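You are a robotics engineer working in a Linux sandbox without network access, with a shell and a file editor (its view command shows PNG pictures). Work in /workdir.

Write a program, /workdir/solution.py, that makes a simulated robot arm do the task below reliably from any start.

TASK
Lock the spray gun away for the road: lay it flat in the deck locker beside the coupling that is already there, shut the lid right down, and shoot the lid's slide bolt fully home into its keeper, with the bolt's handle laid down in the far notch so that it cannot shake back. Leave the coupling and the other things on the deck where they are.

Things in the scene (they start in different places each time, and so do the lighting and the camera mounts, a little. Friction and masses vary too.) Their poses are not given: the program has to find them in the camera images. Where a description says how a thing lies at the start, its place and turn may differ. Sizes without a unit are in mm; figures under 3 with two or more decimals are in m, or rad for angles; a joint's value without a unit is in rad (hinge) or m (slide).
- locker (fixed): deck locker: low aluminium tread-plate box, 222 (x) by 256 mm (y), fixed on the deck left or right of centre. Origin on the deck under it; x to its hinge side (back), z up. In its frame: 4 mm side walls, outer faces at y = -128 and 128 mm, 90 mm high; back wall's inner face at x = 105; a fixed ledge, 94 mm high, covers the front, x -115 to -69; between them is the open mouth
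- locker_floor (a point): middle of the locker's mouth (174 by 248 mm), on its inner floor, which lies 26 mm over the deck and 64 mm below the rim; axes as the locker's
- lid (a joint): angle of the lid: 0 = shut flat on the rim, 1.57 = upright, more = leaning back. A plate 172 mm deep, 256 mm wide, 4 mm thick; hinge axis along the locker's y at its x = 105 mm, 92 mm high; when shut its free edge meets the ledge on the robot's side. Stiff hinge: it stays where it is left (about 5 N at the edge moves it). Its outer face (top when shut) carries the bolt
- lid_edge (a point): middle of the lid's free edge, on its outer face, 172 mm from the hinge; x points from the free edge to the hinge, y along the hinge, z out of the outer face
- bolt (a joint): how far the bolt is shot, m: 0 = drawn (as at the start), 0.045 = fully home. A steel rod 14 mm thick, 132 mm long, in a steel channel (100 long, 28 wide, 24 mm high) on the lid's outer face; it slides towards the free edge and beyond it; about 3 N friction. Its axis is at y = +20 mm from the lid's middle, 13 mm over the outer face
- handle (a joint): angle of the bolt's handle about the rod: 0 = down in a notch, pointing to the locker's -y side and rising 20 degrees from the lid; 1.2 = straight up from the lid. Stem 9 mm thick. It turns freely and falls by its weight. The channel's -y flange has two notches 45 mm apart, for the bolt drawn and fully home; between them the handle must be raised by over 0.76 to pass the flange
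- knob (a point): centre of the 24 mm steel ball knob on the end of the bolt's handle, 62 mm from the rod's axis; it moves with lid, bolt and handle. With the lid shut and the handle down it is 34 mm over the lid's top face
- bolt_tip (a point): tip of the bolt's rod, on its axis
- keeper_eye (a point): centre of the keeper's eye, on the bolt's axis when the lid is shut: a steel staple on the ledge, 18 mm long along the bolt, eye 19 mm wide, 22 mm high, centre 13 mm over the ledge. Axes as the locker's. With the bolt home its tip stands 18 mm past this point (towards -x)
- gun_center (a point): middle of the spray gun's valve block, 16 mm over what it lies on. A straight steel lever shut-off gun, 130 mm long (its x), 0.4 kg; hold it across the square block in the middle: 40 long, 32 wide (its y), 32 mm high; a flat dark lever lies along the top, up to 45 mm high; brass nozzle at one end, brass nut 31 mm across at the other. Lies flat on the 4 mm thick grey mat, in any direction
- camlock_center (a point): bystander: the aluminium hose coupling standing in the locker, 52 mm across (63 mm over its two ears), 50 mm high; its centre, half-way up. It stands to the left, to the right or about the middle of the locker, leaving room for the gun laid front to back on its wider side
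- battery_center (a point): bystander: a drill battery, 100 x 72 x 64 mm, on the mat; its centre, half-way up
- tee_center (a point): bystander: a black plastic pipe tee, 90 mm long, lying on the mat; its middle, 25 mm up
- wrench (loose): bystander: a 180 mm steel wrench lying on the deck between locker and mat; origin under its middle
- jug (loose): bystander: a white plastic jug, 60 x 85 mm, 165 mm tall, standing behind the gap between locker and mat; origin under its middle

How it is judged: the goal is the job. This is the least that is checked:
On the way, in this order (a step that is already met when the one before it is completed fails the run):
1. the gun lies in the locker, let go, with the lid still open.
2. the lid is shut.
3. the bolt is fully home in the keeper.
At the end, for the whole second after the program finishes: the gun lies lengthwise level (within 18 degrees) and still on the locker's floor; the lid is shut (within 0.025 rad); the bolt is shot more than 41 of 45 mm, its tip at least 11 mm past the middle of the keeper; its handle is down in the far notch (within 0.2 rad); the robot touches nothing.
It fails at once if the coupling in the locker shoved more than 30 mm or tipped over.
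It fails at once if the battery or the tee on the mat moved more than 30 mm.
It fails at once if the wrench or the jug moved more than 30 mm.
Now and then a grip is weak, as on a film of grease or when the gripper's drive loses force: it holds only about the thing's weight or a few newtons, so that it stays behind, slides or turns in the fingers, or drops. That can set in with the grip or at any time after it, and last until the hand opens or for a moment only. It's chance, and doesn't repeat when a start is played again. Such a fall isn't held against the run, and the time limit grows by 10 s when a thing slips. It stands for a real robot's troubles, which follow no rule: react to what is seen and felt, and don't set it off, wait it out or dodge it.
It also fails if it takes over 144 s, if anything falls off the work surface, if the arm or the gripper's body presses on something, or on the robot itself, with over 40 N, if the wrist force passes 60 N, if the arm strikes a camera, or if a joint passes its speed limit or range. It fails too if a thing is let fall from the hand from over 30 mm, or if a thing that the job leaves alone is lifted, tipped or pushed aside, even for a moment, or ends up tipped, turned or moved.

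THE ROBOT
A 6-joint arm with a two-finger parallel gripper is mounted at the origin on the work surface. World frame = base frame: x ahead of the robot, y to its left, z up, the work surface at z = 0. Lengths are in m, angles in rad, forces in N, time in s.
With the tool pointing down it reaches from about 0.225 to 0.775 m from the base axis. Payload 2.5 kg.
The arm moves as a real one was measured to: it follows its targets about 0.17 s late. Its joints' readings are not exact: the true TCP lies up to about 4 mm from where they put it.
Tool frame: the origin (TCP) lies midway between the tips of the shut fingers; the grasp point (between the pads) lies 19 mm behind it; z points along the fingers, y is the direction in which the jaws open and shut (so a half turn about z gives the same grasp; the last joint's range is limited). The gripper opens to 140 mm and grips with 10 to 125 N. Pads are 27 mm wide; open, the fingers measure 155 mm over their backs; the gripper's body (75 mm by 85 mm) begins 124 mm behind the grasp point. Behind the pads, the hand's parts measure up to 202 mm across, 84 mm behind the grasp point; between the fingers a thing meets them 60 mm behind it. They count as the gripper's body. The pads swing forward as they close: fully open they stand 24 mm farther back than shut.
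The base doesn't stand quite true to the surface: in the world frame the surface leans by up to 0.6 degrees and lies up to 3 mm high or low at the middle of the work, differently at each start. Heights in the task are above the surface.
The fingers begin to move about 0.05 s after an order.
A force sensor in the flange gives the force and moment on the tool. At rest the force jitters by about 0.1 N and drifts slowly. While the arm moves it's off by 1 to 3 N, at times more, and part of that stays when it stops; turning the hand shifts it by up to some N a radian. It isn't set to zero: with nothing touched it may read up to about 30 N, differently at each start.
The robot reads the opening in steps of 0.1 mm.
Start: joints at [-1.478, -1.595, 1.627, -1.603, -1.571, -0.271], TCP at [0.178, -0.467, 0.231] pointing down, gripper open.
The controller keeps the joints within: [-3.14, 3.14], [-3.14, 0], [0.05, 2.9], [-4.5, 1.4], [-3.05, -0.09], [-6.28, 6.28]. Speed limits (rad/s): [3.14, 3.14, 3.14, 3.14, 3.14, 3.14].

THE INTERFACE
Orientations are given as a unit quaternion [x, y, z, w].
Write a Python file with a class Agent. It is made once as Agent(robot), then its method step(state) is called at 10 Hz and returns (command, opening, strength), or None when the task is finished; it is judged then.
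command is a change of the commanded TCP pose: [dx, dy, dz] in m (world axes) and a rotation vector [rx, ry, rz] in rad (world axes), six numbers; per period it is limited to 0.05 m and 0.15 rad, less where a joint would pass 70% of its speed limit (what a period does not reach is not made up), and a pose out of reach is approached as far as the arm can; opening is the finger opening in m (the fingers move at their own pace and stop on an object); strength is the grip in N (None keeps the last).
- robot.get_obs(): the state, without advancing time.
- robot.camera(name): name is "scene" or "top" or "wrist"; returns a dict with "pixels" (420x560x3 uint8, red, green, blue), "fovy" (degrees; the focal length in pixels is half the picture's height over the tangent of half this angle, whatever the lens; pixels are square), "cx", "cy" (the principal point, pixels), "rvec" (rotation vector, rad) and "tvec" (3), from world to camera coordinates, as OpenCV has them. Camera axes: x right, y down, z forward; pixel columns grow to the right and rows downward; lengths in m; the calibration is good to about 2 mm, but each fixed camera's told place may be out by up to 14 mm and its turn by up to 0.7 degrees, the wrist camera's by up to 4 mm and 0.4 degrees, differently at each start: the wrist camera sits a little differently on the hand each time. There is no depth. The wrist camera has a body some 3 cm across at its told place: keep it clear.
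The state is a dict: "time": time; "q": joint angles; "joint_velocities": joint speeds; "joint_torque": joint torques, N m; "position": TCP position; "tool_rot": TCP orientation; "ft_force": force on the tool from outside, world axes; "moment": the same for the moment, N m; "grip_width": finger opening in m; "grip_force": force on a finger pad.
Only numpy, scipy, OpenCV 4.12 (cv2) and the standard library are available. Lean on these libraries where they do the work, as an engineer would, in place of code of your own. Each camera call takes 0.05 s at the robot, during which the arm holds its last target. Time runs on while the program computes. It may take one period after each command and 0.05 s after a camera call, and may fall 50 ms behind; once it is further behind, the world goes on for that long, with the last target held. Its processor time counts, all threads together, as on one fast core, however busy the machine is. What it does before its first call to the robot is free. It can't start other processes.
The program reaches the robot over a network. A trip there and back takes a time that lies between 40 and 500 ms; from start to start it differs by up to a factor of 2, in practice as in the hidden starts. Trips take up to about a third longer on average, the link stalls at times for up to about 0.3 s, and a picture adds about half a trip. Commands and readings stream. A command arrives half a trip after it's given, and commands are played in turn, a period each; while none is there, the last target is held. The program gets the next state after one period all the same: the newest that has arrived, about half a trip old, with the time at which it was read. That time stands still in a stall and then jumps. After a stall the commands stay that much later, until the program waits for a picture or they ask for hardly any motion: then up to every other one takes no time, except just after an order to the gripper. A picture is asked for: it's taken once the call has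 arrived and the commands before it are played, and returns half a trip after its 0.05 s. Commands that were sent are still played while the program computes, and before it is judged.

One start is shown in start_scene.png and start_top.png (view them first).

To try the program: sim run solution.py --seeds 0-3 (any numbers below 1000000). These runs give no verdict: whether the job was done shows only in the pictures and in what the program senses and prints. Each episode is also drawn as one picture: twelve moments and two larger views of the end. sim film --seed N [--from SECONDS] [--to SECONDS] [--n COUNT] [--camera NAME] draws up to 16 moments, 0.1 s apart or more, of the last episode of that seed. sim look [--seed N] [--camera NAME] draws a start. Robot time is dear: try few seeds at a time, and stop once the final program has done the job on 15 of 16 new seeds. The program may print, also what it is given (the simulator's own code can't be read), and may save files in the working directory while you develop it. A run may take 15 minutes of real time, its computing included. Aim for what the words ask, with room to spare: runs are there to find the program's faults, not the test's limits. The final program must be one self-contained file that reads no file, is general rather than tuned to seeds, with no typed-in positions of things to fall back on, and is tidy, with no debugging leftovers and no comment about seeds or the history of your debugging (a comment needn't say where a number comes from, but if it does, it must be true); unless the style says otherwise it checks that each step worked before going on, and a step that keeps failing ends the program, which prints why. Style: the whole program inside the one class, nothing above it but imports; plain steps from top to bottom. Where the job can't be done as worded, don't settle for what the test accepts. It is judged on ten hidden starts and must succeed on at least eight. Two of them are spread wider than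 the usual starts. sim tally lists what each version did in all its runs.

View /workdir/start_scene.png

View /workdir/start_top.png

```bash
cd /workdir; ls -la; sim --help; nproc; python3 -c "import cv2,scipy,numpy;print(cv2.__version__,scipy.__version__,numpy.__version__)"; pip list 2>/dev/null
```

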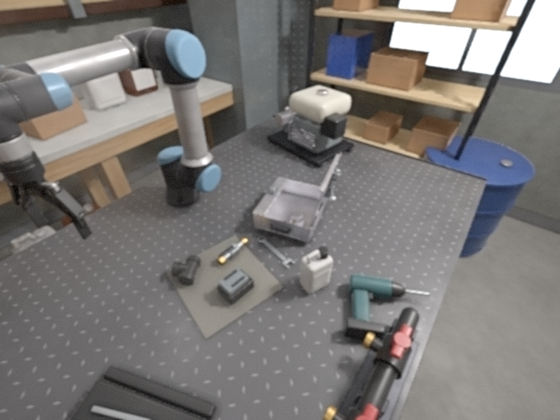

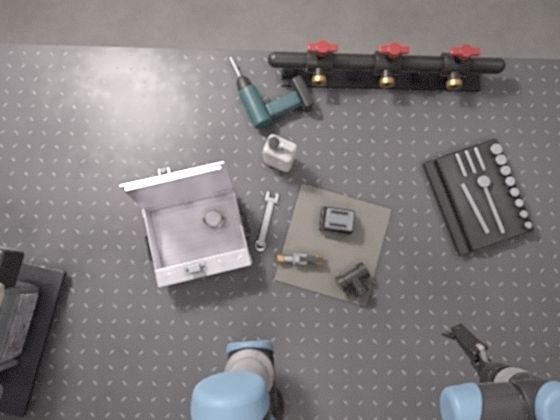

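```text
total 628
drwxr-xr-x  3 agent agent   4096 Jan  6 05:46 .
drwxr-xr-x 23 root  root    4096 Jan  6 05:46 ..
drwxr-xr-x  2 agent agent   4096 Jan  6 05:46 pics
-rw-r--r--  1 agent agent 303536 Jan  1  1970 start_scene.png
-rw-r--r--  1 agent agent 319519 Jan  1  1970 start_top.png
usage: sim [-h] {run,look,film,tally} ...

positional arguments:
  {run,look,film,tally}

options:
  -h, --help            show this help message and exit
4
4.12.0 1.16.1 2.3.5
```

```bash
cd /workdir; for c in run look film tally; do sim $c --help; done; ls pics; for s in 0 1 2 3; do sim look --seed $s --camera top; done; sim look --seed 0 --camera wrist
```

```text
usage: sim run [-h] [--seeds SEEDS] [--film] program

positional arguments:
  program

options:
  -h, --help     show this help message and exit
  --seeds SEEDS
  --film
usage: sim look [-h] [--seed SEED] [--camera CAMERA]

options:
  -h, --help       show this help message and exit
  --seed SEED
  --camera CAMERA
usage: sim film [-h] [--seed SEED] [--from START] [--to STOP] [--n N]
                [--camera CAMERA]

options:
  -h, --help       show this help message and exit
  --seed SEED
  --from START
  --to STOP
  --n N
  --camera CAMERA
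usage: sim tally [-h] [program]

positional arguments:
  program

options:
  -h, --help  show this help message and exit
picture: /workdir/pics/look_1.png
picture: /workdir/pics/look_2.png
picture: /workdir/pics/look_3.png
picture: /workdir/pics/look_4.png
picture: /workdir/pics/look_5.png
```

View /workdir/pics/look_1.png

View /workdir/pics/look_2.png

View /workdir/pics/look_3.png

View /workdir/pics/look_4.png

View /workdir/pics/look_5.png

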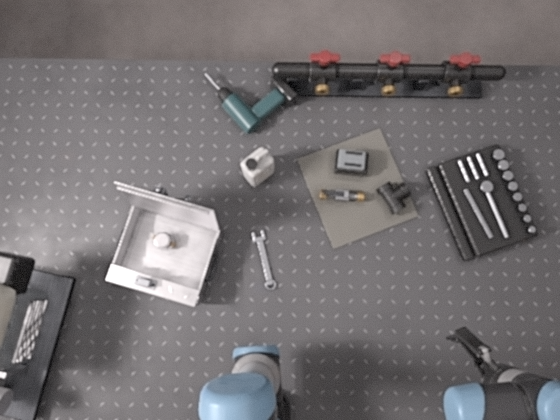

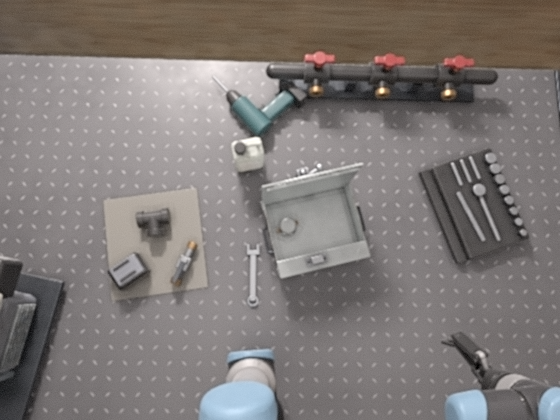

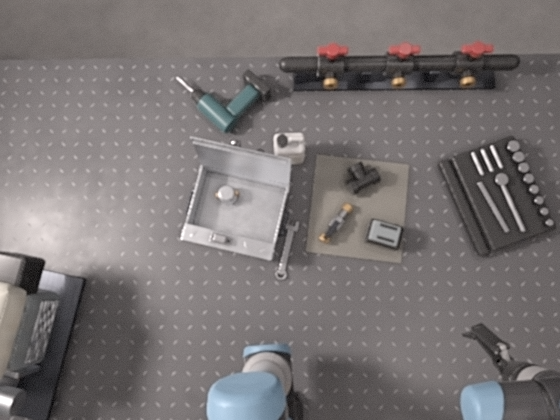

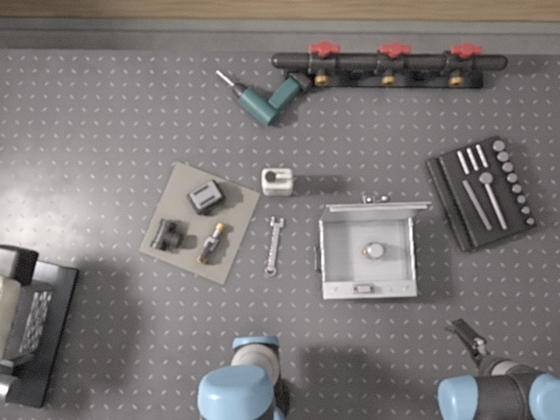

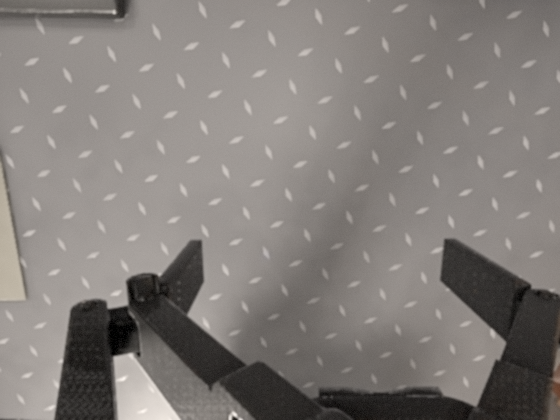

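```bash
cd /workdir; mkdir -p data; cat > probe0.py <<'E'
import numpy as np, pickle, os, time
class Agent:
    def __init__(s, robot):
        s.r=robot
    def step(s, st):
        d={n:s.r.camera(n) for n in ('top','scene','wrist')}
        d['st']=st
        key='%.4f'%d['top']['tvec'][0]
        pickle.dump(d,open('/workdir/data/start_%s.pkl'%key,'wb'))
        print(key)
        for n in ('top','scene','wrist'): print(n,{k:v for k,v in d[n].items() if k!='pixels'})
        print(st); print(s.r.get_obs()['time'])
        return None
E
time sim run probe0.py --seeds 0-1
```

```text
seed 0: ran (2.99 s)
  peaks (forces smoothed over 0.04 s; joint_speed as a share of its limit): {'wrist_N': 0.05, 'joint_speed': 0.0}
  printed:
    -0.0307
    top {'fovy': 51.529766195060894, 'cx': 275.75582456368835, 'cy': 214.70391186799728, 'rvec': array([ 2.14304836, -2.13275607,  0.15927984]), 'tvec': array([-0.03065082,  0.56439327,  1.24275527])}
    scene {'fovy': 72.70057048855077, 'cx': 276.92365473856233, 'cy': 216.52740642962954, 'rvec': array([ 2.20871208,  0.74578647, -0.31982098]), 'tvec': array([-0.40497143, -0.10819779,  1.31619972])}
    wrist {'fovy': 60.91316578056317, 'cx': 281.0478244265414, 'cy': 209.94919042264016, 'rvec': array([-0.55802747,  3.03274371,  0.33228433]), 'tvec': array([0.02207183, 0.45862298, 0.56844149])}
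    {'time': 0.0, 'q': array([-1.478304, -1.5945  ,  1.6272  , -1.6035  , -1.5708  , -0.271308]), 'joint_velocities': array([ 0.00033225, -0.00011992, -0.00076327, -0.00039721,  0.00017958,
            0.00011972]), 'joint_torque': array([-6.14452919e-02, -2.24235905e+01, -2.37149614e+01, -2.69121073e+00,
           -1.66615747e-02,  1.59780168e-02]), 'position': array([ 0.17791775, -0.46728335,  0.23119886]), 'tool_rot': array([ 8.23355450e-01, -5.67526037e-01, -2.31914021e-07,  2.58697386e-06]), 'ft_force': array([ 3.23529288,  5.62669748, -9.38698347]), 'moment': array([ 0.18460158, -0.02275197,  0.0512779 ]), 'grip_force': 0.0, 'grip_width': 0.14003000000000002}
    1.5333
seed 1: ran (2.72 s)
  peaks (forces smoothed over 0.04 s; joint_speed as a share of its limit): {'wrist_N': 0.02, 'joint_speed': 0.0}
  printed:
    -0.0380
    top {'fovy': 51.529766195060894, 'cx': 275.75582456368835, 'cy': 214.70391186799728, 'rvec': array([ 2.1690304 , -2.13388321,  0.18634278]), 'tvec': array([-0.03801162,  0.55693347,  1.2181403 ])}
    scene {'fovy': 72.70057048855077, 'cx': 276.92365473856233, 'cy': 216.52740642962954, 'rvec': array([ 2.26938679,  0.7038327 , -0.31614783]), 'tvec': array([-0.43673679, -0.13505844,  1.28051436])}
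    wrist {'fovy': 60.91316578056317, 'cx': 281.0478244265414, 'cy': 209.94919042264016, 'rvec': array([-0.55802733,  3.03274361,  0.33228379]), 'tvec': array([0.02206953, 0.45862367, 0.56843855])}
    {'time': 0.0, 'q': array([-1.478304, -1.5945  ,  1.6272  , -1.6035  , -1.5708  , -0.271296]), 'joint_velocities': array([ 4.66850938e-05,  2.16115895e-04, -1.19813403e-03,  4.37256069e-04,
            2.84347211e-04,  6.98942849e-04]), 'joint_torque': array([  0.23185019, -22.70621158, -23.68083176,  -2.67498827,
             0.04411245,   0.03732563]), 'position': array([ 0.17791775, -0.46728335,  0.23119886]), 'tool_rot': array([ 8.23352045e-01, -5.67530977e-01, -2.31898499e-07,  2.58697525e-06]), 'ft_force': array([ 0.67448199, -5.78585158, -2.43194005]), 'moment': array([0.02301465, 0.00760373, 0.00882438]), 'grip_force': 0.0, 'grip_width': 0.14003000000000002}
    1.2667
2 run

real	0m4.763s
user	0m0.041s
sys	0m0.000s
```

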